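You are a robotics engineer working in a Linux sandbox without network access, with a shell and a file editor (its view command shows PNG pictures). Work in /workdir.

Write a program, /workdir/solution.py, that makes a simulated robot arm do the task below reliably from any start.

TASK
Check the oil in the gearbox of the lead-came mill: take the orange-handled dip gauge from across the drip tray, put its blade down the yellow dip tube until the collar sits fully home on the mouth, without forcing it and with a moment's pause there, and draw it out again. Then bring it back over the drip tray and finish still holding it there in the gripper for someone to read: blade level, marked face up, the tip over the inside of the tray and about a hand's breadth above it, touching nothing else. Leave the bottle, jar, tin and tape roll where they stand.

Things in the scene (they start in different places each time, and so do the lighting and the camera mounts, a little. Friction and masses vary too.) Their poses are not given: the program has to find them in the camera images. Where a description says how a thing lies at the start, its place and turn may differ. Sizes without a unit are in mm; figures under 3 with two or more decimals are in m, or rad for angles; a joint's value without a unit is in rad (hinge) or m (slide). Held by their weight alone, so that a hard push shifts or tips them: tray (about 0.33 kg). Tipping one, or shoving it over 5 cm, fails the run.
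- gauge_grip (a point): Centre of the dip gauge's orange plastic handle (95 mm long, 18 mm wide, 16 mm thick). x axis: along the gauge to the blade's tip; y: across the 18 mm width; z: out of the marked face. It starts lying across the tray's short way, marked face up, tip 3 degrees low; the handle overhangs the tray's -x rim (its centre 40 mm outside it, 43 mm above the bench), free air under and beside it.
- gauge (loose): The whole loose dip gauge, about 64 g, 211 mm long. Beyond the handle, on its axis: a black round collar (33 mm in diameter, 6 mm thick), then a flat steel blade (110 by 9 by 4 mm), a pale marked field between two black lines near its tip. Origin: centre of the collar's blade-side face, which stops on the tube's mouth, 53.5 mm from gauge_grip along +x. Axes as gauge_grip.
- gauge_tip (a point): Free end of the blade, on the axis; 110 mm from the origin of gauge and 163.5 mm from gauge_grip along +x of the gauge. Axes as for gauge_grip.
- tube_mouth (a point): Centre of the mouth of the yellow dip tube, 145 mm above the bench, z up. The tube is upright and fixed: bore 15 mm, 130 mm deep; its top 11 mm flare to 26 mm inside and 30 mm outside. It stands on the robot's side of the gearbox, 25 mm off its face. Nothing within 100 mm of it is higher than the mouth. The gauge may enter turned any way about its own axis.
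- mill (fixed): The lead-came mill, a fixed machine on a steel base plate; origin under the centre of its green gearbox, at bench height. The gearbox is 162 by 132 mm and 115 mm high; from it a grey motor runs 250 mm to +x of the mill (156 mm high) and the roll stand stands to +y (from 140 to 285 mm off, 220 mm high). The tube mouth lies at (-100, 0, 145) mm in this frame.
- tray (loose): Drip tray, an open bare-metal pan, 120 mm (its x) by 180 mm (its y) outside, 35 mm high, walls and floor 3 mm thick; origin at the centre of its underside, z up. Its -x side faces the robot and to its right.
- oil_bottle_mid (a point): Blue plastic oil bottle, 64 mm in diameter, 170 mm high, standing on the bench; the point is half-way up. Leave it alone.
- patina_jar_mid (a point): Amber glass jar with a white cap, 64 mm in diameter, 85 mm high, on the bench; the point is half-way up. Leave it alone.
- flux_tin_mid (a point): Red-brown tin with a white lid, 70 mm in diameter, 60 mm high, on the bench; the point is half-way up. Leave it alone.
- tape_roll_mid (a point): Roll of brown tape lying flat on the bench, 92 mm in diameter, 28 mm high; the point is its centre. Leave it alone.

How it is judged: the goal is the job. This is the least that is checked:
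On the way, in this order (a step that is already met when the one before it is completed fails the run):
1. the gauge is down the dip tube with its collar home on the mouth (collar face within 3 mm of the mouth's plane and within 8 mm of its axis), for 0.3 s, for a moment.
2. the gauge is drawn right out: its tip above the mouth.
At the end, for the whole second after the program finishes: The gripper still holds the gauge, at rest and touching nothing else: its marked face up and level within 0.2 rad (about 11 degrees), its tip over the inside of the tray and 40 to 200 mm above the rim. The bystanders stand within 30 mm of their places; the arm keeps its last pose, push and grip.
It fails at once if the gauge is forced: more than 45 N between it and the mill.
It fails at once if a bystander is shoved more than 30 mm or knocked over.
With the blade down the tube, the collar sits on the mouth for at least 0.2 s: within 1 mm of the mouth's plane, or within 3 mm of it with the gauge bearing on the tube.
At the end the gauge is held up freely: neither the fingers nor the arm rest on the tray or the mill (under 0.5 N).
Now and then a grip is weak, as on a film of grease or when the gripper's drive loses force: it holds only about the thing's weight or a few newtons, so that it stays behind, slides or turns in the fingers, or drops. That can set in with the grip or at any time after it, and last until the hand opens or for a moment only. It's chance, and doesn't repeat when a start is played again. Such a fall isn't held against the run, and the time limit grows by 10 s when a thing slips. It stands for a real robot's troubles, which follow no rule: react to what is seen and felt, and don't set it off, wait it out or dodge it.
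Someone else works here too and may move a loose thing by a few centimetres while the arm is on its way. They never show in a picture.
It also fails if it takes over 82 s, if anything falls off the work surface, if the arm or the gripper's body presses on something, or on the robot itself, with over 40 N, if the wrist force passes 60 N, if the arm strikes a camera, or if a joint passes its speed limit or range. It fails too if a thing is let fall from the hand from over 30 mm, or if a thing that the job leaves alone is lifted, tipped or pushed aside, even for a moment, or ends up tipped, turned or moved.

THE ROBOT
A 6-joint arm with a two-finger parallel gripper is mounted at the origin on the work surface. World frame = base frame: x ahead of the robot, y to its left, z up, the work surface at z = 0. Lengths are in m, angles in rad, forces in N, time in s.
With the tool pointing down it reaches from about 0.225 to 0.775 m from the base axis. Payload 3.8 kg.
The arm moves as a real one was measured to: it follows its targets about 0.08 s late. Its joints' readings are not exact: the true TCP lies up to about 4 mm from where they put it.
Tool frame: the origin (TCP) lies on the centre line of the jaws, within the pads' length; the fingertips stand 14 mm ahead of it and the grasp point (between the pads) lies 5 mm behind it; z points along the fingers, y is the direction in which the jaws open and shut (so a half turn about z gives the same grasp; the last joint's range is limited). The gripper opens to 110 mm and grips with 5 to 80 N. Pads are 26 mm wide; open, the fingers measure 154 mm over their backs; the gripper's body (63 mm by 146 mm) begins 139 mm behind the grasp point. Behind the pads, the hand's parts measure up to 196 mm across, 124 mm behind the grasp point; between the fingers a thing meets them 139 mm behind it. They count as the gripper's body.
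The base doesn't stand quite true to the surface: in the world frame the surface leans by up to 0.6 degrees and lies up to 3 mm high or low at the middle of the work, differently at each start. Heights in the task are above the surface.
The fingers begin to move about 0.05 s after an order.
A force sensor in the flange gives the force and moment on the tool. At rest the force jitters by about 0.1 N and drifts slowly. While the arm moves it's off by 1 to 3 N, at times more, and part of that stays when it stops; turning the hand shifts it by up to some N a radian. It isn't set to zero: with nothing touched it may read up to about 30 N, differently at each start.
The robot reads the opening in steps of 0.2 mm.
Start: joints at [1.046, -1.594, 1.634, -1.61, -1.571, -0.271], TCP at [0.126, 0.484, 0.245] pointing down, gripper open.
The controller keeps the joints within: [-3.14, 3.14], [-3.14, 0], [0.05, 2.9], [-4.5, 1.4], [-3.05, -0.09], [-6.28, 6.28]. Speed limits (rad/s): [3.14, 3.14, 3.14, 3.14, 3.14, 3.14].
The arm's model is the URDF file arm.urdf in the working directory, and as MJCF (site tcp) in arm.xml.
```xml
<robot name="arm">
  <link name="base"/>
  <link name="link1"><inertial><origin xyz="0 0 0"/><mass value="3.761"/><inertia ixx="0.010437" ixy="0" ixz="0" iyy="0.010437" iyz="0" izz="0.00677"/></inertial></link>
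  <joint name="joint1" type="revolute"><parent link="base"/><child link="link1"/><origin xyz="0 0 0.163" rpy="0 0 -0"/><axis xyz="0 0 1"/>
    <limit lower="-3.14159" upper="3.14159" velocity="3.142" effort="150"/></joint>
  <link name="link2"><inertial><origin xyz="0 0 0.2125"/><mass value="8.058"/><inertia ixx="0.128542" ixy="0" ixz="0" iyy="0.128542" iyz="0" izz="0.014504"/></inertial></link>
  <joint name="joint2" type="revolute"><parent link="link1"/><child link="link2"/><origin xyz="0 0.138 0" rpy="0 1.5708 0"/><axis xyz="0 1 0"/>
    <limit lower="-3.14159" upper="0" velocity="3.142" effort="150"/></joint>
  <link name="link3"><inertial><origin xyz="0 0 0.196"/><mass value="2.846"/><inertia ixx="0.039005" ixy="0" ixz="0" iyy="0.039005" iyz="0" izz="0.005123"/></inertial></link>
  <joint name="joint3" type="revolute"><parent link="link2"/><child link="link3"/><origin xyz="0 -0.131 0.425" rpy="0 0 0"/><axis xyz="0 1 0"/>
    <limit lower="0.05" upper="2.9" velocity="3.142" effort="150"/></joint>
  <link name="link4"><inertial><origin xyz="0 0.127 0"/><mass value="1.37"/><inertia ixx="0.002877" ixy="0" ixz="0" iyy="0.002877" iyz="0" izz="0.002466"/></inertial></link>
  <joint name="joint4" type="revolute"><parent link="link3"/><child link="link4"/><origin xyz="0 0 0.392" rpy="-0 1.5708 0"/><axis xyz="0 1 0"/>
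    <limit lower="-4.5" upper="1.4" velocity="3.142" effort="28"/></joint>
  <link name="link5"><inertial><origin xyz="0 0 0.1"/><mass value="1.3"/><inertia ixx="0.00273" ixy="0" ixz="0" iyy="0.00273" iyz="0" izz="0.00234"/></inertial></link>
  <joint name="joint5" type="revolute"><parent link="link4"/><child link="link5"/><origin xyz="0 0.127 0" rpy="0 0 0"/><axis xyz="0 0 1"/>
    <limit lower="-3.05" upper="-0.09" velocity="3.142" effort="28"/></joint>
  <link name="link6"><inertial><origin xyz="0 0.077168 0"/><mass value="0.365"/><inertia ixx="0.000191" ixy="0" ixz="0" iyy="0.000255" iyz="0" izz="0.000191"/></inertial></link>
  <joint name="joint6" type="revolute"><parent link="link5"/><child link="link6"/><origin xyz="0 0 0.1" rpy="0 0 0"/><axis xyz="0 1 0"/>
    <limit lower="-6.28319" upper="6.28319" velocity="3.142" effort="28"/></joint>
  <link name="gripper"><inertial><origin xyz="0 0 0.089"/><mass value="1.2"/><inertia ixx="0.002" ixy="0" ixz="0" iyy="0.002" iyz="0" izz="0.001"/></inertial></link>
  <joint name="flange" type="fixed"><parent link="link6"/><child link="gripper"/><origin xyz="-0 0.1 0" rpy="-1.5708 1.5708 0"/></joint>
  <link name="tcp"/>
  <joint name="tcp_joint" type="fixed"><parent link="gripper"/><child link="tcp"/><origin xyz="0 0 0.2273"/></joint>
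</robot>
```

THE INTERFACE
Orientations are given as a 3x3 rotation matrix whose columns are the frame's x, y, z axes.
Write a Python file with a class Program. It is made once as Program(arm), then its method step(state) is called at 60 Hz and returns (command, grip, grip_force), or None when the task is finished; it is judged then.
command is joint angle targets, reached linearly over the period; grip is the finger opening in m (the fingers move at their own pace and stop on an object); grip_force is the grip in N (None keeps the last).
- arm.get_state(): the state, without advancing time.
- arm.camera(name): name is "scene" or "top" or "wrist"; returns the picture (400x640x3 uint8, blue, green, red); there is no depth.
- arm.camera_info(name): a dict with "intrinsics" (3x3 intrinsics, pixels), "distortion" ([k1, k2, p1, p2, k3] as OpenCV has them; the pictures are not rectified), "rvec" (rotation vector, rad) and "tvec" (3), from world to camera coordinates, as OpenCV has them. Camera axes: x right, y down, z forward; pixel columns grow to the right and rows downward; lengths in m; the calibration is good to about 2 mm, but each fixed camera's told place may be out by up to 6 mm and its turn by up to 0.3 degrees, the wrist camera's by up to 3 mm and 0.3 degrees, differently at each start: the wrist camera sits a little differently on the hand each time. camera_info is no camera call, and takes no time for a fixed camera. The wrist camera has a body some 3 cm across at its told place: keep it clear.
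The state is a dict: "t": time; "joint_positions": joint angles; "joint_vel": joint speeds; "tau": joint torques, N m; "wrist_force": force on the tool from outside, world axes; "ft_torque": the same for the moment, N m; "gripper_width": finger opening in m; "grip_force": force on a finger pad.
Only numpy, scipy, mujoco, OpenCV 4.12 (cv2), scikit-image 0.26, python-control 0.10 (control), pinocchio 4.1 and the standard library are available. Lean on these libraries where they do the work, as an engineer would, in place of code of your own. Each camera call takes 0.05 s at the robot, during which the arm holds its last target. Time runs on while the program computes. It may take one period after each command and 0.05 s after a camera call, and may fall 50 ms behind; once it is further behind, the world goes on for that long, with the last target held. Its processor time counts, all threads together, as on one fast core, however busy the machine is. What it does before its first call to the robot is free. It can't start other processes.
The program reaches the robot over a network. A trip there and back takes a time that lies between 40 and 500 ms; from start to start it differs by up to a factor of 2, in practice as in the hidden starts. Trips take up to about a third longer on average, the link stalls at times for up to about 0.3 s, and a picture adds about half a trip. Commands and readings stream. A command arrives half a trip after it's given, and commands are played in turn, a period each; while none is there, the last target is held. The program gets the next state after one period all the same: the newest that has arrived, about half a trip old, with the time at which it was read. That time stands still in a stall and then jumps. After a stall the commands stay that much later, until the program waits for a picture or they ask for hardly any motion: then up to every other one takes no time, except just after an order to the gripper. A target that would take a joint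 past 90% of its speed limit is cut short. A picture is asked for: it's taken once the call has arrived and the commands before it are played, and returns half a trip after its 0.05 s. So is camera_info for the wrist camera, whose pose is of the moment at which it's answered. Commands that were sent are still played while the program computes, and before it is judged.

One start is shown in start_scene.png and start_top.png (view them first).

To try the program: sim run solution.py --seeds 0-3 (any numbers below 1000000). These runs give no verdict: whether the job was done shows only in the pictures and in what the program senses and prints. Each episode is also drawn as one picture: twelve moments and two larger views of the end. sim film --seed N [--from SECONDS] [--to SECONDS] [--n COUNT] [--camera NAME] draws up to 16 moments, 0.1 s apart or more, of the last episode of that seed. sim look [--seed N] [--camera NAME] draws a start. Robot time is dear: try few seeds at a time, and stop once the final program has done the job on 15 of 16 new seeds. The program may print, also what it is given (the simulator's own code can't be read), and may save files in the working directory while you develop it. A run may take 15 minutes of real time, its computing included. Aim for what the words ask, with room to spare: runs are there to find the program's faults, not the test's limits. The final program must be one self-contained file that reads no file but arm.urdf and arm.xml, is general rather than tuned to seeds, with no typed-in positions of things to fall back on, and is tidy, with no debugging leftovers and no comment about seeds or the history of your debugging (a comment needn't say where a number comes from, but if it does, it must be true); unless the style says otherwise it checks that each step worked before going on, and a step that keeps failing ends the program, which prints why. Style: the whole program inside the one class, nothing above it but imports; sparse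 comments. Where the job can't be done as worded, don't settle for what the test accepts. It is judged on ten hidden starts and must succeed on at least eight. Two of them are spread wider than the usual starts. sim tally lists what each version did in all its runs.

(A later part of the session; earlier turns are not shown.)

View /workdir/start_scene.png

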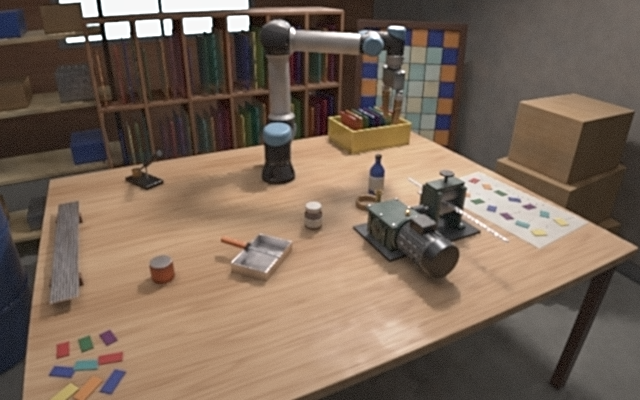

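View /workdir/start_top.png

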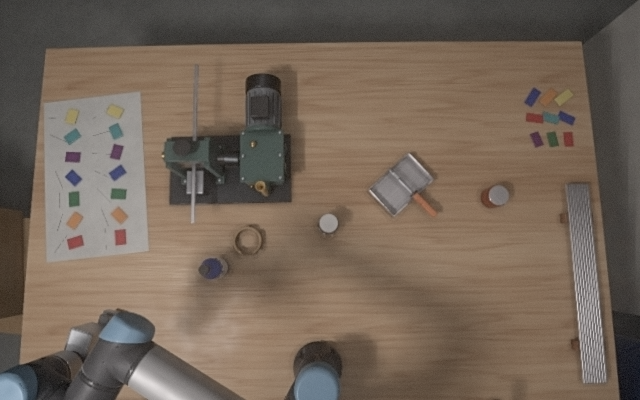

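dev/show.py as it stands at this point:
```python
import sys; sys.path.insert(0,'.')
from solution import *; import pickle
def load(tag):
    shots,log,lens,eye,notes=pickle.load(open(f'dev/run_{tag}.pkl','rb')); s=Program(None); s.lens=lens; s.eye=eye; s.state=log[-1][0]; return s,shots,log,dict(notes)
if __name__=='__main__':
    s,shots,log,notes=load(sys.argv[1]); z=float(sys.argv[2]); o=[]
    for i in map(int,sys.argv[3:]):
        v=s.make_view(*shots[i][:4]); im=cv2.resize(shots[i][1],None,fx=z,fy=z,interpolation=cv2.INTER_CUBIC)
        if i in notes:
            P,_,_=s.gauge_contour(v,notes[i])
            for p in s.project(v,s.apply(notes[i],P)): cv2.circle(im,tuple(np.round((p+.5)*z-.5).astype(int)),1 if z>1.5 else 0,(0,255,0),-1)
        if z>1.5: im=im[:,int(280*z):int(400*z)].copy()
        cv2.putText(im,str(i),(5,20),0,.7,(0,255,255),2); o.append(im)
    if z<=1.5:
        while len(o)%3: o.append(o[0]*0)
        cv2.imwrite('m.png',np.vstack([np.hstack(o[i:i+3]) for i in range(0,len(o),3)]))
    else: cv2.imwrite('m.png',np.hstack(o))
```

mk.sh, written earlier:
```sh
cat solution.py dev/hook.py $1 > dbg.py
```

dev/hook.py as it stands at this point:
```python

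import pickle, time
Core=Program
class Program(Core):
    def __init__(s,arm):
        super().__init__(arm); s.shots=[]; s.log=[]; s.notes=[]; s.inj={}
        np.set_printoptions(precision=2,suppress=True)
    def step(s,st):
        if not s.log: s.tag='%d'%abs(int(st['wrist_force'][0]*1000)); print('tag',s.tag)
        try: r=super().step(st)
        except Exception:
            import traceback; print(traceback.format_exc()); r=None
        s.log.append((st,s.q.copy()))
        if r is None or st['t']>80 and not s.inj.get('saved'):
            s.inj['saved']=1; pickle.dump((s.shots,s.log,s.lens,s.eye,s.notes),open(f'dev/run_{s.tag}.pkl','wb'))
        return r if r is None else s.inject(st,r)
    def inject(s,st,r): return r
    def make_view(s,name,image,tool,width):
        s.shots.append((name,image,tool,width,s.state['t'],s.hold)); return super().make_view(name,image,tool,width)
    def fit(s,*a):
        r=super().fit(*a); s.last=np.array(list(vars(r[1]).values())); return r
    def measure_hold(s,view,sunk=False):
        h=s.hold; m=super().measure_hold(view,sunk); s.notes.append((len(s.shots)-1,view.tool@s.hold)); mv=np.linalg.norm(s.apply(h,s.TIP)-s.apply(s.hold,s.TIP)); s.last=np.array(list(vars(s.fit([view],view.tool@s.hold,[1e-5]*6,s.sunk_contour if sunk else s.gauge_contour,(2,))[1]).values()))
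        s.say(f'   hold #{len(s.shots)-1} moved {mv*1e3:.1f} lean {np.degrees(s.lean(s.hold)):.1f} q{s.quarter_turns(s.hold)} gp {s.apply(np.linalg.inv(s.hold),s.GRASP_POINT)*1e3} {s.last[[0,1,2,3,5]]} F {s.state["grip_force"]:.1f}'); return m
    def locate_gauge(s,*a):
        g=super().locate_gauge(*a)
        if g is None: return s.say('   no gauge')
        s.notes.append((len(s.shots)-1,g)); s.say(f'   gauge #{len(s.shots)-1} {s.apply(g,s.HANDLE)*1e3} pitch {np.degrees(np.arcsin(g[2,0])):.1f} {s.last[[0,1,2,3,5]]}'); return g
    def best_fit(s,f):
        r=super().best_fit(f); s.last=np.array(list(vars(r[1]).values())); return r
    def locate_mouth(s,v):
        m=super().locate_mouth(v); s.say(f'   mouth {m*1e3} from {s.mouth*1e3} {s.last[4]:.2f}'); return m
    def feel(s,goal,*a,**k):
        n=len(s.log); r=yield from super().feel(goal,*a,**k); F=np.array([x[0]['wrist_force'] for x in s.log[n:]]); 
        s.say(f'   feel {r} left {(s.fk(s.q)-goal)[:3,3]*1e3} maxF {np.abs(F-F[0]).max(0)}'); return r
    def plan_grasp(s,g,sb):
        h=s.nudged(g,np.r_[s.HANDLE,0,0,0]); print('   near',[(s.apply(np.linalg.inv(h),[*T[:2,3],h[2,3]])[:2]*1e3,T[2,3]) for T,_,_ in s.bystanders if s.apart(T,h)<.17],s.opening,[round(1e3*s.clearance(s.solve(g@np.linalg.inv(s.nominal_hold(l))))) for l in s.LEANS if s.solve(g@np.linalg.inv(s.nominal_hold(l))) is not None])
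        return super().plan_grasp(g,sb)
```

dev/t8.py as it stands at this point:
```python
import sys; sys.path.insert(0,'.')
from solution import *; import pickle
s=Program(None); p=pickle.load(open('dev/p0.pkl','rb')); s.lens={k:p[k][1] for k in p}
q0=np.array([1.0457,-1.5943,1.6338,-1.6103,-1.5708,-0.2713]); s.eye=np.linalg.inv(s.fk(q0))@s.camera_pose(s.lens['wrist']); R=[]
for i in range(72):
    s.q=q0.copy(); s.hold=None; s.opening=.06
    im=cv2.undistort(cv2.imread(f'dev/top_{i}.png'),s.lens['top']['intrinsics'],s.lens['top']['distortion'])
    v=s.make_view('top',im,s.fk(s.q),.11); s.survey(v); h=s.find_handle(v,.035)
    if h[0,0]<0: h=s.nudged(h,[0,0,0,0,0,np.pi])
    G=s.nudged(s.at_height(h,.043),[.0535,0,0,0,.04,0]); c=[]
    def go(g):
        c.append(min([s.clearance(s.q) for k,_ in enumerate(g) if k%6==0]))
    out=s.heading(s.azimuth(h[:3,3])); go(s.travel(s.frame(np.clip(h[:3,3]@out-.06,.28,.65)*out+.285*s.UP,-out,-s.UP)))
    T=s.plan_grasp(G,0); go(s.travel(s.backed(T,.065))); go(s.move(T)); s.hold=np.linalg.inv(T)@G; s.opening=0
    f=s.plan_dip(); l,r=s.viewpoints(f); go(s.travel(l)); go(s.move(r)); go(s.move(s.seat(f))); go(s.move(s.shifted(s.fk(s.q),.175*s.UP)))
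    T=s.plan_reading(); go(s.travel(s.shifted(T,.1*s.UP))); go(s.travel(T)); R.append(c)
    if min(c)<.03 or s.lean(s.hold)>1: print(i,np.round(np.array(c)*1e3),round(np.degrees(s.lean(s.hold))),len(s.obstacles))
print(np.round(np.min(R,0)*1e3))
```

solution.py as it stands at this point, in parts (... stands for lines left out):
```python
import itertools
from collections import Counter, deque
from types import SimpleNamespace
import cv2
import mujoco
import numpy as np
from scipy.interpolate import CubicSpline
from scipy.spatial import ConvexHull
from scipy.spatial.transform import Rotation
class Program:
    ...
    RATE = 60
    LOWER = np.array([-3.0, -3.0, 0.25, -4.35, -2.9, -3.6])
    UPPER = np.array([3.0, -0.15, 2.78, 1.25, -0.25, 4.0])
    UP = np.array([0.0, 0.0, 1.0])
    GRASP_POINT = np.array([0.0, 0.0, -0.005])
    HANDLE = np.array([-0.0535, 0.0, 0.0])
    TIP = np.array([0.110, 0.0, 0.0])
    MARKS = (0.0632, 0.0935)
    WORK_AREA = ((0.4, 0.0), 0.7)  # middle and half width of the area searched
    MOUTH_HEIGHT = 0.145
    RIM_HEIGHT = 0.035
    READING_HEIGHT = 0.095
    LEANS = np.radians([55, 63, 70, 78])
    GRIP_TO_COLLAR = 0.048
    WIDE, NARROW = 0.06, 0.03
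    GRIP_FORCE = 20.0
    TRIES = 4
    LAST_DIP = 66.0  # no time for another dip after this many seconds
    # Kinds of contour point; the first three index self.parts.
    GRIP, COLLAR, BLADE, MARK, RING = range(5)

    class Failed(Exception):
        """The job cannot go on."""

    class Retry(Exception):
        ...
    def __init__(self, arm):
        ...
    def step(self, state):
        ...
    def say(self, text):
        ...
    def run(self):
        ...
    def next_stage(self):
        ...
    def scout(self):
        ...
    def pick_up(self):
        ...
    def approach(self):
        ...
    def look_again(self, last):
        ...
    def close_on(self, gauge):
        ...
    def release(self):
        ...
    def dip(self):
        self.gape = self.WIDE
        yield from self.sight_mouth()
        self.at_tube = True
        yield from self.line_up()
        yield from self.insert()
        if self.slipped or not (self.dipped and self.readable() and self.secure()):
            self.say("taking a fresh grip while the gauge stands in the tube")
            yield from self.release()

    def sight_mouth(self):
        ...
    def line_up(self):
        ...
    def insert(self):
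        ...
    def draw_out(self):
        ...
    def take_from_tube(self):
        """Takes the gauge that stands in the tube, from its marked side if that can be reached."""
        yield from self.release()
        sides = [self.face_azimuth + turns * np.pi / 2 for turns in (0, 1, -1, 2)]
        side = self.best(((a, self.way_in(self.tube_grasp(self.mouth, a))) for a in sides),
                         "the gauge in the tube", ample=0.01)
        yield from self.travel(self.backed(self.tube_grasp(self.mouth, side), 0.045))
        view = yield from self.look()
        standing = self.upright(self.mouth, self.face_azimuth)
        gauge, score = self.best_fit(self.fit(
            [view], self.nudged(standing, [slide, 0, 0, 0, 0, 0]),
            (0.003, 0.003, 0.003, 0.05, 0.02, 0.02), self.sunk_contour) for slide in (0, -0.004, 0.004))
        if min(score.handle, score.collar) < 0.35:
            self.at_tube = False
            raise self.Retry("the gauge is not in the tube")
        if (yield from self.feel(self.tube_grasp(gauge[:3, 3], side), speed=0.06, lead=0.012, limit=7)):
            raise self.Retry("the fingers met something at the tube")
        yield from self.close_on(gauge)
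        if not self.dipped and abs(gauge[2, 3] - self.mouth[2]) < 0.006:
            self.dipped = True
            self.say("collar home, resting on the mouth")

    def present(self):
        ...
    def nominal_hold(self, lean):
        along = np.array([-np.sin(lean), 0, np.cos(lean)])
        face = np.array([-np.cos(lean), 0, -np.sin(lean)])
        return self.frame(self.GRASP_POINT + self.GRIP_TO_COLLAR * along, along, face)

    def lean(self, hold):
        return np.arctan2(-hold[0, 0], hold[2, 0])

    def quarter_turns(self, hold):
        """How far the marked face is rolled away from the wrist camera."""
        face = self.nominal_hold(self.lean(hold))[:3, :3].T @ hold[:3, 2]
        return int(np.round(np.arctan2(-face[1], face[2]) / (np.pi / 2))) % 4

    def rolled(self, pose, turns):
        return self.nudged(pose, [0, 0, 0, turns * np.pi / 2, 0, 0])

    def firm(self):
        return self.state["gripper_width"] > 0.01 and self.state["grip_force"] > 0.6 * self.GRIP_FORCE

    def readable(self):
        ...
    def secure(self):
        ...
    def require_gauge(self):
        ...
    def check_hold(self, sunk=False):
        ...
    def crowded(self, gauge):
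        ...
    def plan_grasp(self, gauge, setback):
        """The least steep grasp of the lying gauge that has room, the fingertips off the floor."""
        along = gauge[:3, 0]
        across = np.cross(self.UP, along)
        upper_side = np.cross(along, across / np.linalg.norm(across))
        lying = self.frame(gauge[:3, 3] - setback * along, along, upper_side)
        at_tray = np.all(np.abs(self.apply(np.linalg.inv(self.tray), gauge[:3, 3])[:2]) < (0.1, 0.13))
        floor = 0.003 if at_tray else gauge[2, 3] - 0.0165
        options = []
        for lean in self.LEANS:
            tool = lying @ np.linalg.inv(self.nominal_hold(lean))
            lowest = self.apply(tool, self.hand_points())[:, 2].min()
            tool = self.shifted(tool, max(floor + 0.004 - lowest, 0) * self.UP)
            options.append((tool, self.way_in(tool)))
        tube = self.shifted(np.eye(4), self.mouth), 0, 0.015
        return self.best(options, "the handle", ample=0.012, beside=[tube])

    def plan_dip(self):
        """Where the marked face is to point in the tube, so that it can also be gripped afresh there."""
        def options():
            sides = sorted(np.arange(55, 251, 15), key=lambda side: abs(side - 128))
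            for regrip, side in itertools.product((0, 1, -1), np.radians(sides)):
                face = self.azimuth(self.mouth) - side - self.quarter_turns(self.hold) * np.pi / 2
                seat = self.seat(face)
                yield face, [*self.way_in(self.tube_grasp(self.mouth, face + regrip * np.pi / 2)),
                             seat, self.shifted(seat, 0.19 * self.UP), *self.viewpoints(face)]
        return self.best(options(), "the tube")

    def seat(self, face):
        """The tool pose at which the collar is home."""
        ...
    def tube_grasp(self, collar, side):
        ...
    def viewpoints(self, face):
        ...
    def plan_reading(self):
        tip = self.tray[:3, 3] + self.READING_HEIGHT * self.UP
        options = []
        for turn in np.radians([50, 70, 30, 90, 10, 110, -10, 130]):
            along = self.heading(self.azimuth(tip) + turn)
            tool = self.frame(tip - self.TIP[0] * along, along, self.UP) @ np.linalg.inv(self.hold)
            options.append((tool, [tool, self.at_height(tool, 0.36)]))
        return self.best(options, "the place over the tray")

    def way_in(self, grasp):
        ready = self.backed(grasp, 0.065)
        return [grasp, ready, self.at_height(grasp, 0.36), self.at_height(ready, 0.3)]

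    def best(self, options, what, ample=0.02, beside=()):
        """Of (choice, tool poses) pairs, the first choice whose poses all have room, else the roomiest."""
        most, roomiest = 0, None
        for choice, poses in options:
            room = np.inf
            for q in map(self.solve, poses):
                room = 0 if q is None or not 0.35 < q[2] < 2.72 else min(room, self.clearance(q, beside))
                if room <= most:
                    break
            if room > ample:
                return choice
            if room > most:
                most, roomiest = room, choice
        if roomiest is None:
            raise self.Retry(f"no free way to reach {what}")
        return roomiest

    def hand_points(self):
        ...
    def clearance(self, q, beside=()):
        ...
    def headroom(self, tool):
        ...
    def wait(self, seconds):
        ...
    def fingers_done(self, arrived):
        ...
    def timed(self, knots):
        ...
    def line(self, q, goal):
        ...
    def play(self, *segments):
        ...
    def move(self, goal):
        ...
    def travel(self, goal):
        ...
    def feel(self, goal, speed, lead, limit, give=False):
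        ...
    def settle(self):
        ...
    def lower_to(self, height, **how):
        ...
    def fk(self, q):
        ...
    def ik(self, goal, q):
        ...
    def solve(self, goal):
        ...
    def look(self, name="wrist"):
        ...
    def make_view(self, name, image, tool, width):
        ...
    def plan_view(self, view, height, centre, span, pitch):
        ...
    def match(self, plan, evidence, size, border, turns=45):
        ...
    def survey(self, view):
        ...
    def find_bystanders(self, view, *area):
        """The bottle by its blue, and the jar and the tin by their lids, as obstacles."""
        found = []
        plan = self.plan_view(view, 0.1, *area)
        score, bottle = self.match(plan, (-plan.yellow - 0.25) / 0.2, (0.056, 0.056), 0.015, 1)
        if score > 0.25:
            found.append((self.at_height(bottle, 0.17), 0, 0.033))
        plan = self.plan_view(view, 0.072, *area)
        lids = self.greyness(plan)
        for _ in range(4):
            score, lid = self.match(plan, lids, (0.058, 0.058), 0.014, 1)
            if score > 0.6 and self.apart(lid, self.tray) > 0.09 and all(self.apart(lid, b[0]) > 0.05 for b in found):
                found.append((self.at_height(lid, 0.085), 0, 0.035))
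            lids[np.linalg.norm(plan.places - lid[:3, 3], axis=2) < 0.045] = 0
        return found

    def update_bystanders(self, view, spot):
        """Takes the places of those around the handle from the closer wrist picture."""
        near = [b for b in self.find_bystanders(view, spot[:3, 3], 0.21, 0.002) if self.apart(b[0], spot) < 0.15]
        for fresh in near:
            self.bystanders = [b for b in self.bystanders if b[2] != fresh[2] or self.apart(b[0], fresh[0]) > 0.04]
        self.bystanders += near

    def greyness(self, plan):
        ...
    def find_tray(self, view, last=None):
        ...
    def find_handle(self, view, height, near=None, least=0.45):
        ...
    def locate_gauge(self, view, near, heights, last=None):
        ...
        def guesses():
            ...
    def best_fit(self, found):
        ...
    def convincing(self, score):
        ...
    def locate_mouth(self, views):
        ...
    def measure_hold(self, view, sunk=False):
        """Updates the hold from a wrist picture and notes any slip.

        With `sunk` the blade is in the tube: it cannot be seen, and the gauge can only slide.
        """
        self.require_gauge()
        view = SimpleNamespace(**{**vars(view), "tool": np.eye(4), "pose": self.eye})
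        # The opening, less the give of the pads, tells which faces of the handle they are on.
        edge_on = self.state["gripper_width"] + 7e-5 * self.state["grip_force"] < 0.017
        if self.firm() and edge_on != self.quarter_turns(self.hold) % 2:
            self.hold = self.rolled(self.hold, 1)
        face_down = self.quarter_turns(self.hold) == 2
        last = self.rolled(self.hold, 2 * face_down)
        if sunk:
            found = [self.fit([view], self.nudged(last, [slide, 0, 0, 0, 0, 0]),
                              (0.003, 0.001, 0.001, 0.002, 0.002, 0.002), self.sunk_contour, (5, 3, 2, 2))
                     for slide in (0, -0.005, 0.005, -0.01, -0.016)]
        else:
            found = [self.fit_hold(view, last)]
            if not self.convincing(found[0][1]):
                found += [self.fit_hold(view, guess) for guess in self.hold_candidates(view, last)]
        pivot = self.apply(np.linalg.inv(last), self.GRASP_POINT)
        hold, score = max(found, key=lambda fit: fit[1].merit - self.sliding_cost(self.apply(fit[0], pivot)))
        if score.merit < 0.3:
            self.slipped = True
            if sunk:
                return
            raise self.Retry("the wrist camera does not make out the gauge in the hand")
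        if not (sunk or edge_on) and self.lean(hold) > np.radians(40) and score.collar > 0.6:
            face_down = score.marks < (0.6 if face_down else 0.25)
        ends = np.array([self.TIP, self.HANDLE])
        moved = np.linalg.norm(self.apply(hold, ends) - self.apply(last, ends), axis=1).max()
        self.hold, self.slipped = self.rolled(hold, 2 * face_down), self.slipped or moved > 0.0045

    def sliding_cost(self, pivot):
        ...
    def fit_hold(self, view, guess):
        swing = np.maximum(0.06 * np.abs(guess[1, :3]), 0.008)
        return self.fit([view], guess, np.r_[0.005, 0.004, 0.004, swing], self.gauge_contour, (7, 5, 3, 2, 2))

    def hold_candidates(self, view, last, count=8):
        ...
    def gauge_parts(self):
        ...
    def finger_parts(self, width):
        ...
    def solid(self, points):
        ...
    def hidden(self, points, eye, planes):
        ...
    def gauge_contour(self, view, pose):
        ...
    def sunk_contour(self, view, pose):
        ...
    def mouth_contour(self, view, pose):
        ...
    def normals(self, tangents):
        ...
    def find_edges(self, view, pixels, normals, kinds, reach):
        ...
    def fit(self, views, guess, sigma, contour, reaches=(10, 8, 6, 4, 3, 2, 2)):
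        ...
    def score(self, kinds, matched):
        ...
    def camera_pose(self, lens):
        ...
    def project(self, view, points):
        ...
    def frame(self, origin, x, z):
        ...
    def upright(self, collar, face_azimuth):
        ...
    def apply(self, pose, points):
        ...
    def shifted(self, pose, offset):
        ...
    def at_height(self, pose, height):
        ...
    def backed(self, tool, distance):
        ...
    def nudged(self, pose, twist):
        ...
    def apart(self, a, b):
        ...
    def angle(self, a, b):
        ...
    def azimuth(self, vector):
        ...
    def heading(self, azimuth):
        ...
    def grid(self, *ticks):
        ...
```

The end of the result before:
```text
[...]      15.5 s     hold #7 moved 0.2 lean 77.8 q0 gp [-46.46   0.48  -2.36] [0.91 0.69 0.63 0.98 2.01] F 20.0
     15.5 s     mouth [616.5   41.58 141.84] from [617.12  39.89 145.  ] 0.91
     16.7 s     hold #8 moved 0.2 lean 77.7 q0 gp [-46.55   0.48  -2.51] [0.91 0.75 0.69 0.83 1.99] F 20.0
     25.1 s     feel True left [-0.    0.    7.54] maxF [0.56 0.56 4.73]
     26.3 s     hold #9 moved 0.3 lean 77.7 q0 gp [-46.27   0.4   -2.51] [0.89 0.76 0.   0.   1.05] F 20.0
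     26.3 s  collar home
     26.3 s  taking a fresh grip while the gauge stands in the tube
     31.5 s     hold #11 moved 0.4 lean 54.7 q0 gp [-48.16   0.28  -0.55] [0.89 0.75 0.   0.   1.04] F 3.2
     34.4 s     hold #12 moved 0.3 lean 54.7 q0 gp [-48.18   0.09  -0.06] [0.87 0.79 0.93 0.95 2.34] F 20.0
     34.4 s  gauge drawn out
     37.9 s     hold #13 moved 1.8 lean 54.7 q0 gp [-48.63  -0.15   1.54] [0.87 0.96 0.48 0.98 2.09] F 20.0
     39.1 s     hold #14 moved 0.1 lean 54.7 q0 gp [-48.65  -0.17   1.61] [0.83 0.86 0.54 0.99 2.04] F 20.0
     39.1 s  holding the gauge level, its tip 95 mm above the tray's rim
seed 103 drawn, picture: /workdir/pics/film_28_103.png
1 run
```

```bash
cd /workdir; python - <<'E'
s=open('solution.py').read()
def rep(a,b):
    global s
    assert s.count(a)==1,(a,s.count(a)); s=s.replace(a,b)
def between(a,b,new):
    global s
    i=s.index(a); j=s.index(b,i); s=s[:i]+new+s[j:]
between("        options = []\n        for lean in self.LEANS:","    def plan_dip(",'''        tube = self.shifted(np.eye(4), self.mouth), 0, 0.015

        def options(*tilts):
            for tilt, lean in itertools.product(np.radians(tilts), self.LEANS):
                tool = self.nudged(lying, [0, 0, 0, tilt, 0, 0]) @ np.linalg.inv(self.nominal_hold(lean))
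                lowest = self.apply(tool, self.hand_points())[:, 2].min()
                tool = self.shifted(tool, max(floor + 0.004 - lowest, 0) * self.UP)
                yield tool, self.way_in(tool)

        try:
            return self.best(options(0), "the handle", least=0.007, beside=[tube])
        except self.Retry:
            # Something stands close beside the handle: tilt the hand away from it.
            return self.best(options(0, 12, -12, 22, -22), "the handle", ample=0.01, beside=[tube])

''')
rep("ample=0.02, beside=()):","ample=0.02, least=0.0, beside=()):")
rep("most, roomiest = 0, None","roomiest = None")
rep("if room <= most:","if room <= least:")
rep("""            if room > most:
                most, roomiest = room, choice""","""            if room > least:
                roomiest, least = choice, min(room + 0.003, ample)""")
rep("""        if not self.dipped and abs(gauge""","""        if not self.firm():
            yield from self.release()
            raise self.Retry("the grip has gone weak")
        if not self.dipped and abs(gauge""")
open('solution.py','w').write(s)
E
sed -i 's/F {s.state\["grip_force"\]:.1f}/F {s.state["grip_force"]:.1f} w {s.state["gripper_width"]*1e3:.1f}/' dev/hook.py; sh mk.sh; sim run dbg.py --seeds 51 | grep -v 'feel False' | head -50; python dev/show.py 5732 1 1 2 3 4 5 6
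```

View /workdir/m.png

```text
seed 51: ran (37.63 s, 2.15 s of it while the program computed)
  peaks (forces smoothed over 0.04 s; joint_speed as a share of its limit): {'wrist_N': 7.59, 'joint_speed': 0.65}
  printed:
    tag 5732
      3.6 s     gauge #1 [ 523.77 -374.52   32.05] pitch -0.2 [0.76 0.9  0.46 0.98 1.91]
       near [(array([-33.99, -70.32]), np.float64(0.17))] 0.03 [-20, -20, -20, -20]
      6.0 s     gauge #2 [ 525.54 -372.96   41.74] pitch -2.4 [0.7  0.91 0.38 0.98 1.78]
       near [(array([-35.7, -70.8]), np.float64(0.17))] 0.03 [-19, -19, -19, -19]
      9.0 s     gauge #3 [ 525.8  -373.     42.59] pitch -2.5 [0.73 0.9  0.46 0.99 1.88]
      9.9 s     hold #4 moved 0.9 lean 62.9 q0 gp [-48.19   0.9   -0.63] [0.57 0.89 0.43 0.74 1.43] F 20.0 w 18.6
     11.3 s     hold #5 moved 0.4 lean 62.8 q0 gp [-48.24   0.69  -0.43] [0.59 0.92 0.49 0.74 1.55] F 20.0 w 18.6
     11.3 s  gauge picked up
     15.4 s     hold #6 moved 2.3 lean 63.0 q0 gp [-47.71  -0.28  -1.77] [0.74 0.78 0.71 0.76 1.79] F 20.0 w 18.6
     16.9 s     hold #7 moved 0.1 lean 62.9 q0 gp [-47.79  -0.24  -2.09] [0.73 0.76 0.69 0.77 1.74] F 20.0 w 18.6
     16.9 s     mouth [542.93  54.57 137.94] from [538.83  46.11 145.  ] 0.94
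     18.2 s     hold #8 moved 0.7 lean 63.2 q0 gp [-47.77  -0.27  -2.14] [0.7  0.77 0.73 0.66 1.67] F 20.0 w 18.6
     26.4 s     feel True left [-0.    0.    8.28] maxF [0.55 1.09 4.76]
     27.7 s     hold #9 moved 0.7 lean 63.2 q0 gp [-47.86  -0.43  -2.84] [0.68 0.7  0.   0.   0.78] F 20.0 w 18.6
     27.7 s  collar home
     31.6 s     hold #10 moved 0.9 lean 63.2 q0 gp [-47.75   0.83  -2.12] [0.67 0.77 0.68 0.76 1.68] F 20.0 w 18.6
     31.6 s  gauge drawn out
     35.0 s     hold #11 moved 2.2 lean 62.9 q0 gp [-48.06   0.64  -0.83] [0.69 0.85 0.79 0.78 1.91] F 20.0 w 18.6
     36.2 s     hold #12 moved 0.1 lean 62.9 q0 gp [-48.07   0.67  -0.65] [0.67 0.71 0.76 0.76 1.7 ] F 20.0 w 18.6
     36.2 s  holding the gauge level, its tip 95 mm above the tray's rim
seed 51 drawn, picture: /workdir/pics/film_29_51.png
1 run
```

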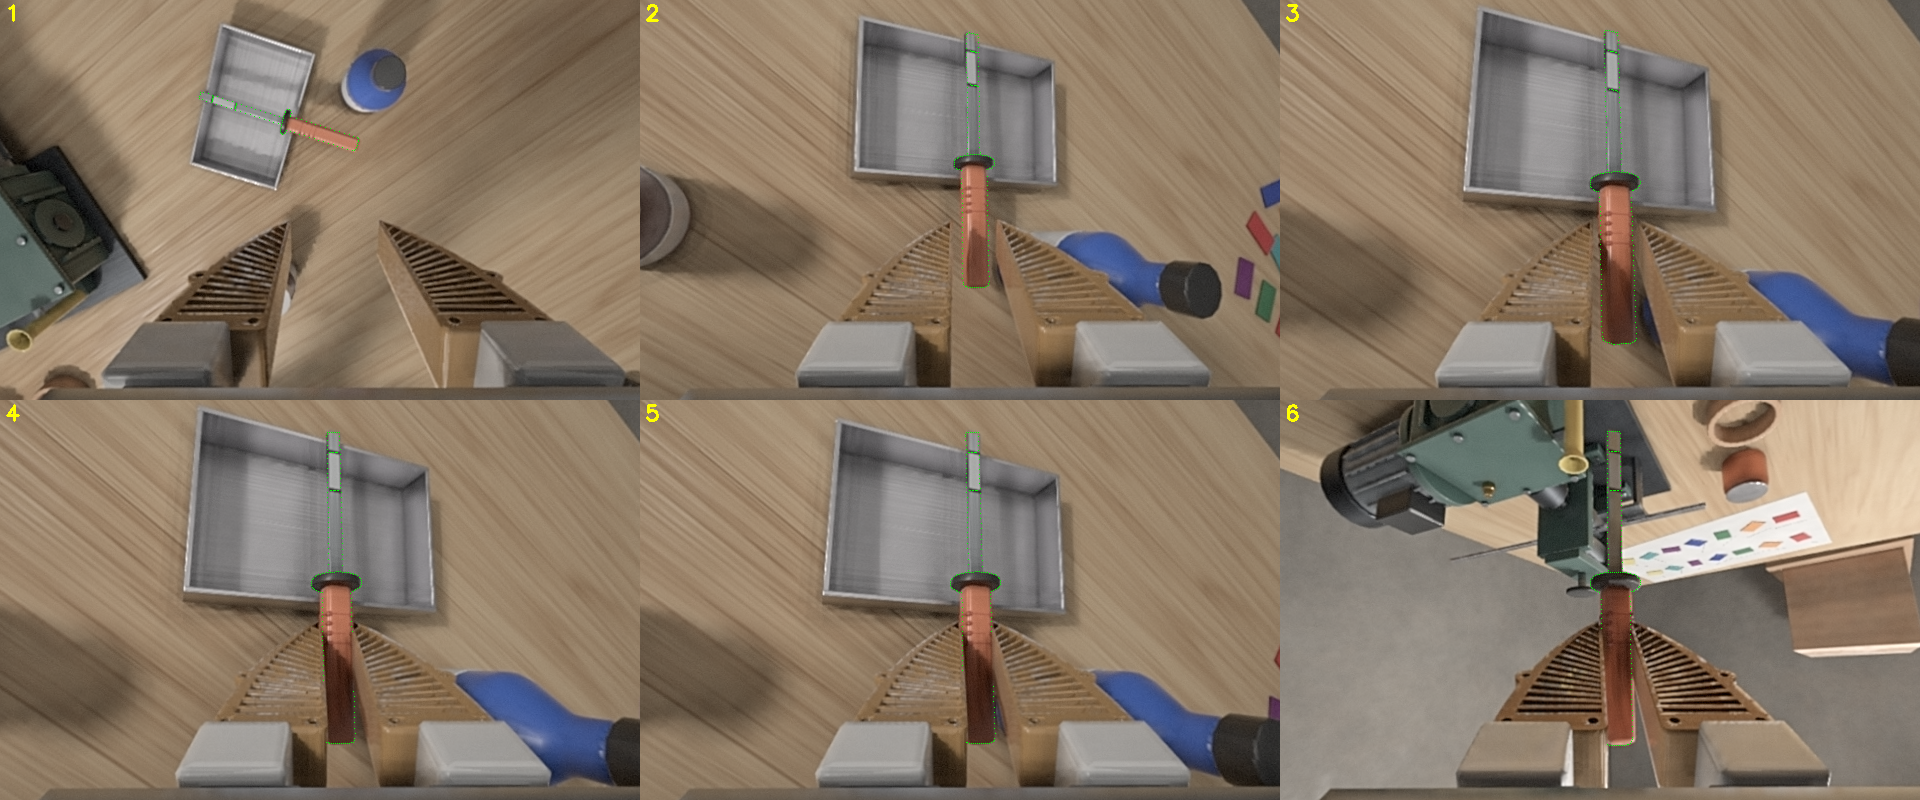

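```bash
cd /workdir; python - <<'E'
s=open('solution.py').read()
def rep(a,b):
    global s
    assert s.count(a)==1,(a,s.count(a)); s=s.replace(a,b)
def between(a,b,new):
    global s
    i=s.index(a); j=s.index(b,i); s=s[:i]+new+s[j:]
rep("""        # The opening, less the give of the pads, tells which faces of the handle they are on.
        edge_on = self.state["gripper_width"] + 7e-5 * self.state["grip_force"] < 0.017
        if self.firm() and edge_on != self.quarter_turns(self.hold) % 2:
            self.hold = self.rolled(self.hold, 1)
""","""        edge_on = self.span() < 0.017
        if self.firm() and not self.askew():
            if edge_on != self.quarter_turns(self.hold) % 2:
                self.hold = self.rolled(self.hold, 1)
            self.hold = self.rolled(self.hold, self.quarter_turns(self.hold) - self.roll(self.hold))
""")
rep("""            found = [self.fit_hold(view, last)]
            if not self.convincing(found[0][1]):
""","""            rolls = (0, -0.17, 0.17) if self.askew() else (0,)
            found = [self.fit_hold(view, self.rolled(last, roll)) for roll in rolls]
            if not self.convincing(self.best_fit(found)[1]):
""")
rep("""        swing = np.maximum(0.06 * np.abs(guess[1, :3]), 0.008)
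""","""        swing = np.maximum(0.06 * np.abs(guess[1, :3]), (0.2 if self.askew() else 0.008, 0.008, 0.008))
""")
between("    def quarter_turns(","    def rolled(",'''    def roll(self, hold):
        """How far the marked face is rolled away from the wrist camera, in quarter turns."""
        face = self.nominal_hold(self.lean(hold))[:3, :3].T @ hold[:3, 2]
        return np.arctan2(-face[1], face[2]) / (np.pi / 2)

    def quarter_turns(self, hold):
        return round(self.roll(hold)) % 4

''')
rep("""    def firm(""",'''    def span(self):
        """Size of what is between the pads, allowing for their give."""
        return self.state["gripper_width"] + 7e-5 * self.state["grip_force"]

    def askew(self):
        """Whether the pads have caught the handle by its corners."""
        return self.span() > 0.0186

    def firm(''')
rep("if self.slipped or not (self.dipped","if self.slipped or self.askew() or not (self.dipped")
rep("side - self.quarter_turns(self.hold) * np.pi / 2","side - self.roll(self.hold) * np.pi / 2")
open('solution.py','w').write(s)
E
sed -i 's/ q{s.quarter_turns(s.hold)}/ roll {s.roll(s.hold)*90:.1f}/' dev/hook.py; sh mk.sh; sim run dbg.py --seeds 51 | grep -v 'feel False' | head -50;  sim run dbg.py --seeds 66 | grep -v 'feel False' | head -50; sim tally | tail -8
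```

```text
seed 51: ran (36.04 s, 0.69 s of it while the program computed)
  peaks (forces smoothed over 0.04 s; joint_speed as a share of its limit): {'wrist_N': 7.67, 'joint_speed': 0.65}
  printed:
    tag 5732
      3.6 s     gauge #1 [ 523.72 -374.47   32.3 ] pitch -0.3 [0.77 0.9  0.46 0.98 1.91]
       near [(array([-33.95, -70.4 ]), np.float64(0.17))] 0.03 [-20, -20, -20, -20]
      6.2 s     gauge #2 [ 525.58 -372.99   41.68] pitch -2.4 [0.74 0.88 0.39 0.98 1.79]
       near [(array([-35.75, -70.74]), np.float64(0.17))] 0.03 [-19, -20, -19, -19]
      9.0 s     gauge #3 [ 525.47 -373.58   41.91] pitch -2.3 [0.68 0.84 0.45 0.96 1.72]
     10.0 s     hold #4 moved 1.6 lean 69.5 roll -0.0 gp [-47.57   0.68  -2.98] [0.86 0.9  0.49 0.99 2.04] F 20.0 w 16.1
     10.9 s     hold #5 moved 0.7 lean 69.2 roll -0.0 gp [-47.58  -0.02  -3.05] [0.88 0.91 0.5  0.94 2.02] F 20.0 w 16.1
     10.9 s  gauge picked up
     14.3 s     hold #6 moved 1.6 lean 69.4 roll 0.1 gp [-47.35   0.41  -4.25] [0.91 0.83 0.85 0.93 2.32] F 20.0 w 16.1
     15.4 s     hold #7 moved 0.2 lean 69.4 roll 0.1 gp [-47.35   0.44  -4.28] [0.87 0.8  0.74 0.89 2.1 ] F 20.0 w 16.1
     15.4 s     mouth [543.57  55.47 138.36] from [538.83  46.11 145.  ] 0.92
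     16.9 s     hold #8 moved 0.3 lean 69.2 roll 0.1 gp [-47.4    0.45  -4.35] [0.89 0.86 0.76 0.95 2.26] F 20.0 w 16.1
     25.0 s     feel True left [-0.   0.   8.2] maxF [0.49 1.06 5.05]
     26.2 s     hold #9 moved 0.1 lean 69.2 roll 0.0 gp [-47.39   0.5   -4.43] [0.88 0.77 0.   0.   1.04] F 20.0 w 16.1
     26.2 s  collar home
     30.1 s     hold #10 moved 0.8 lean 69.5 roll 0.0 gp [-47.38   0.41  -4.38] [0.89 0.82 0.78 0.9  2.19] F 20.0 w 16.1
     30.1 s  gauge drawn out
     33.5 s     hold #11 moved 2.3 lean 69.2 roll 0.0 gp [-47.51   0.2   -3.05] [0.82 0.84 0.51 0.93 1.89] F 20.0 w 16.1
     34.6 s     hold #12 moved 0.1 lean 69.1 roll 0.0 gp [-47.5    0.1   -3.13] [0.83 0.94 0.48 0.93 1.98] F 20.0 w 16.1
     34.6 s  holding the gauge level, its tip 95 mm above the tray's rim
seed 51 drawn, picture: /workdir/pics/film_30_51.png
1 run
seed 66: ran (38.6 s, 0.75 s of it while the program computed)
  peaks (forces smoothed over 0.04 s; joint_speed as a share of its limit): {'wrist_N': 11.46, 'joint_speed': 0.65}
  printed:
    tag 11068
      3.1 s     gauge #1 [ 493.09 -185.46   35.15] pitch -1.6 [0.57 0.88 0.33 0.99 1.57]
       near [(array([-27.39,  73.96]), np.float64(0.085))] 0.03 [-8, -6, -3, -2]
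      5.5 s     gauge #2 [ 492.83 -183.4    39.86] pitch -2.5 [0.57 0.89 0.46 1.   1.72]
       near [(array([-28.46,  71.85]), np.float64(0.085))] 0.03 [-6, -6, -5, -3]
      8.4 s     gauge #3 [ 492.62 -183.6    38.92] pitch -2.3 [0.68 0.79 0.48 0.97 1.71]
      9.4 s     hold #4 moved 0.7 lean 70.2 roll -20.7 gp [-47.83  -0.81   0.83] [0.73 0.78 0.45 0.97 1.73] F 20.0 w 18.5
     10.3 s     hold #5 moved 0.8 lean 69.9 roll -27.2 gp [-47.82  -0.48   0.95] [0.69 0.88 0.45 0.92 1.74] F 20.0 w 18.5
     10.3 s  gauge picked up
     13.3 s     hold #6 moved 2.3 lean 70.1 roll -22.4 gp [-47.52   0.14  -0.55] [0.9  0.76 0.84 0.93 2.22] F 20.0 w 18.5
     14.4 s     hold #7 moved 0.5 lean 69.8 roll -17.8 gp [-47.67   0.28  -0.78] [0.88 0.75 0.84 0.96 2.23] F 20.0 w 18.5
     14.4 s     mouth [493.56  81.66 140.09] from [488.87  68.81 145.  ] 0.91
     15.7 s     hold #8 moved 0.4 lean 69.8 roll -17.3 gp [-47.65   0.23  -0.63] [0.91 0.8  0.69 0.96 2.16] F 20.0 w 18.5
     23.5 s     feel True left [-0.    0.    8.11] maxF [0.57 0.69 5.02]
     24.7 s     hold #9 moved 0.8 lean 69.8 roll -17.3 gp [-47.83   0.12  -1.44] [0.79 0.7  0.   0.   0.89] F 20.0 w 18.5
     24.7 s  collar home
     24.7 s  taking a fresh grip while the gauge stands in the tube
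     29.8 s     hold #11 moved 0.4 lean 54.7 roll -0.0 gp [-48.26   0.14  -0.06] [0.67 0.76 0.   0.   0.84] F 20.0 w 16.2
     32.7 s     hold #12 moved 1.8 lean 54.5 roll -0.0 gp [-48.27  -0.25   1.34] [0.82 0.93 0.85 0.97 2.36] F 20.0 w 16.2
     32.7 s  gauge drawn out
     35.9 s     hold #13 moved 2.1 lean 54.4 roll -0.0 gp [-48.89  -0.41   2.92] [0.87 0.95 0.56 0.98 2.16] F 20.0 w 16.2
     37.1 s     hold #14 moved 0.2 lean 54.5 roll -0.0 gp [-48.99  -0.39   3.12] [0.88 0.91 0.61 0.98 2.17] F 20.0 w 16.2
     37.1 s  holding the gauge level, its tip 95 mm above the tray's rim
seed 66 drawn, picture: /workdir/pics/film_31_66.png
1 run
version 15, dbg_c.py: 1 runs, on seeds 17; peak wrist force 9 N, highest fall 237 mm, largest shift of a thing to be left alone 0 mm
version 16, dbg_a.py: 1 runs, on seeds 15; peak wrist force 8 N, highest fall 262 mm, largest shift of a thing to be left alone 0 mm
version 17, dbg_b.py: 1 runs, on seeds 18; peak wrist force 9 N, highest fall 164 mm, largest shift of a thing to be left alone 0 mm
version 18, solution.py: 4 runs, on seeds 100-103; peak wrist force 6 N, highest fall 0 mm, largest shift of a thing to be left alone 0 mm
version 19, dbg.py: 2 runs, on seeds 51,103; peak wrist force 9 N, highest fall 0 mm, largest shift of a thing to be left alone 0 mm
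version 20, dbg.py: 1 runs, on seeds 51; peak wrist force 8 N, highest fall 0 mm, largest shift of a thing to be left alone 0 mm
version 21, dbg.py: 2 runs, on seeds 51,66; peak wrist force 12 N, highest fall 0 mm, largest shift of a thing to be left alone 0 mm
The program as it stands hasn't run.
```

```bash
cd /workdir; python - <<'E'
s=open('solution.py').read()
def rep(a,b):
    global s
    assert s.count(a)==1,(a,s.count(a)); s=s.replace(a,b)
def between(a,b,new):
    global s
    i=s.index(a); j=s.index(b,i); s=s[:i]+new+s[j:]
between("    def span(","    def askew(","")
rep("return self.span() > 0.0186",'return self.firm() and self.state["gripper_width"] > self.SQUARE_GRIP + 0.0008')
rep("""        edge_on = self.span() < 0.017
        if self.firm() and not self.askew():
            if edge_on != self.quarter_turns(self.hold) % 2:
""","""        if self.firm() and not self.askew():
            edge_on = self.state["gripper_width"] < self.SQUARE_GRIP - 0.001
            if edge_on != self.quarter_turns(self.hold) % 2:
""")
rep("""        if not (sunk or edge_on) and self.lean(hold) > np.radians(40) and score.collar > 0.6:
""","""        broadside = self.quarter_turns(last) == 0 and self.lean(hold) > np.radians(40)
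        if broadside and not sunk and score.collar > 0.6:
""")
rep("    GRIP_FORCE = 20.0\n","    GRIP_FORCE = 20.0\n    SQUARE_GRIP = 0.0161  # opening with the soft pads pressed on the handle's 18 mm width\n")
rep("""            if score > 0.6 and self.apart(lid, self.tray) > 0.09 and all(self.apart(lid, b[0]) > 0.05 for b in found):
""","""            new = self.apart(lid, self.tray) > 0.09 and all(self.apart(lid, b[0]) > 0.05 for b in found)
            if score > 0.6 and new:
""")
rep("""        near = [b for b in self.find_bystanders(view, spot[:3, 3], 0.21, 0.002) if self.apart(b[0], spot) < 0.15]
        for fresh in near:
            self.bystanders = [b for b in self.bystanders if b[2] != fresh[2] or self.apart(b[0], fresh[0]) > 0.04]
        self.bystanders += near
""","""        for fresh in self.find_bystanders(view, spot[:3, 3], 0.21, 0.002):
            if self.apart(fresh[0], spot) < 0.15:
                others = [b for b in self.bystanders if np.linalg.norm((b[0] - fresh[0])[:3, 3]) > 0.04]
                self.bystanders = others + [fresh]
""")
open('solution.py','w').write(s)
E
awk 'length>112{print FILENAME": "FNR": "length}' solution.py; sed -i 's/len(s.obstacles)/len(s.bystanders)/; s/    T=s.plan_grasp(G,0)/    s.opening=s.NARROW if s.crowded(G) else s.WIDE; T=s.plan_grasp(G,0)/' dev/t8.py; OMP_NUM_THREADS=1 python dev/t8.py; sim run solution.py --seeds 200-203
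```

```text
9 [ 71.  35.  24.  33. 143.  39.  42. 128. 122.] 63 3
20 [ 53.  26.  22.  23. 143.  45.  45. 123.  48.] 63 3
27 [ 51.  38.  23.  38. 158.  56.  56.  57.  43.] 55 4
49 [ 85.  46.  33.  33. 183.  60.  59. 109.  87.] 70 3
51 [ 55.  23.   5.   9. 178.  49.  49.  57.  57.] 78 3
52 [101.  46.  27.  27. 104.  29.  38. 124.  86.] 78 3
60 [ 55.  36.  21.  21. 137.  57.  56. 126. 158.] 55 4
66 [ 51.  30.  11.  16. 158.  59.  59. 120.  61.] 70 4
[ 50.  23.   5.   9. 104.  29.  38.  57.  39.]
seed 200: ran (33.02 s, 0.65 s of it while the program computed)
  peaks (forces smoothed over 0.04 s; joint_speed as a share of its limit): {'wrist_N': 6.06, 'joint_speed': 0.65}
  printed:
      9.6 s  gauge picked up
     22.6 s  collar home
     26.6 s  gauge drawn out
     31.7 s  holding the gauge level, its tip 95 mm above the tray's rim
seed 201: ran (33.81 s, 0.72 s of it while the program computed)
  peaks (forces smoothed over 0.04 s; joint_speed as a share of its limit): {'wrist_N': 6.02, 'joint_speed': 0.65}
  printed:
     10.0 s  gauge picked up
     23.8 s  collar home
     27.5 s  gauge drawn out
     32.5 s  holding the gauge level, its tip 95 mm above the tray's rim
seed 202: ran (35.2 s, 0.66 s of it while the program computed)
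  peaks (forces smoothed over 0.04 s; joint_speed as a share of its limit): {'wrist_N': 6.58, 'joint_speed': 0.65}
  printed:
     10.5 s  gauge picked up
     25.0 s  collar home
     28.8 s  gauge drawn out
     33.8 s  holding the gauge level, its tip 95 mm above the tray's rim
seed 203: ran (36.84 s, 0.38 s of it while the program computed)
  peaks (forces smoothed over 0.04 s; joint_speed as a share of its limit): {'wrist_N': 7.01, 'joint_speed': 0.65}
  printed:
     10.7 s  gauge picked up
     26.4 s  collar home
     30.4 s  gauge drawn out
     35.5 s  holding the gauge level, its tip 95 mm above the tray's rim
seed 200 drawn, picture: /workdir/pics/film_35_200.png
seed 201 drawn, picture: /workdir/pics/film_35_201.png
seed 202 drawn, picture: /workdir/pics/film_35_202.png
seed 203 drawn, picture: /workdir/pics/film_35_203.png
4 run
```

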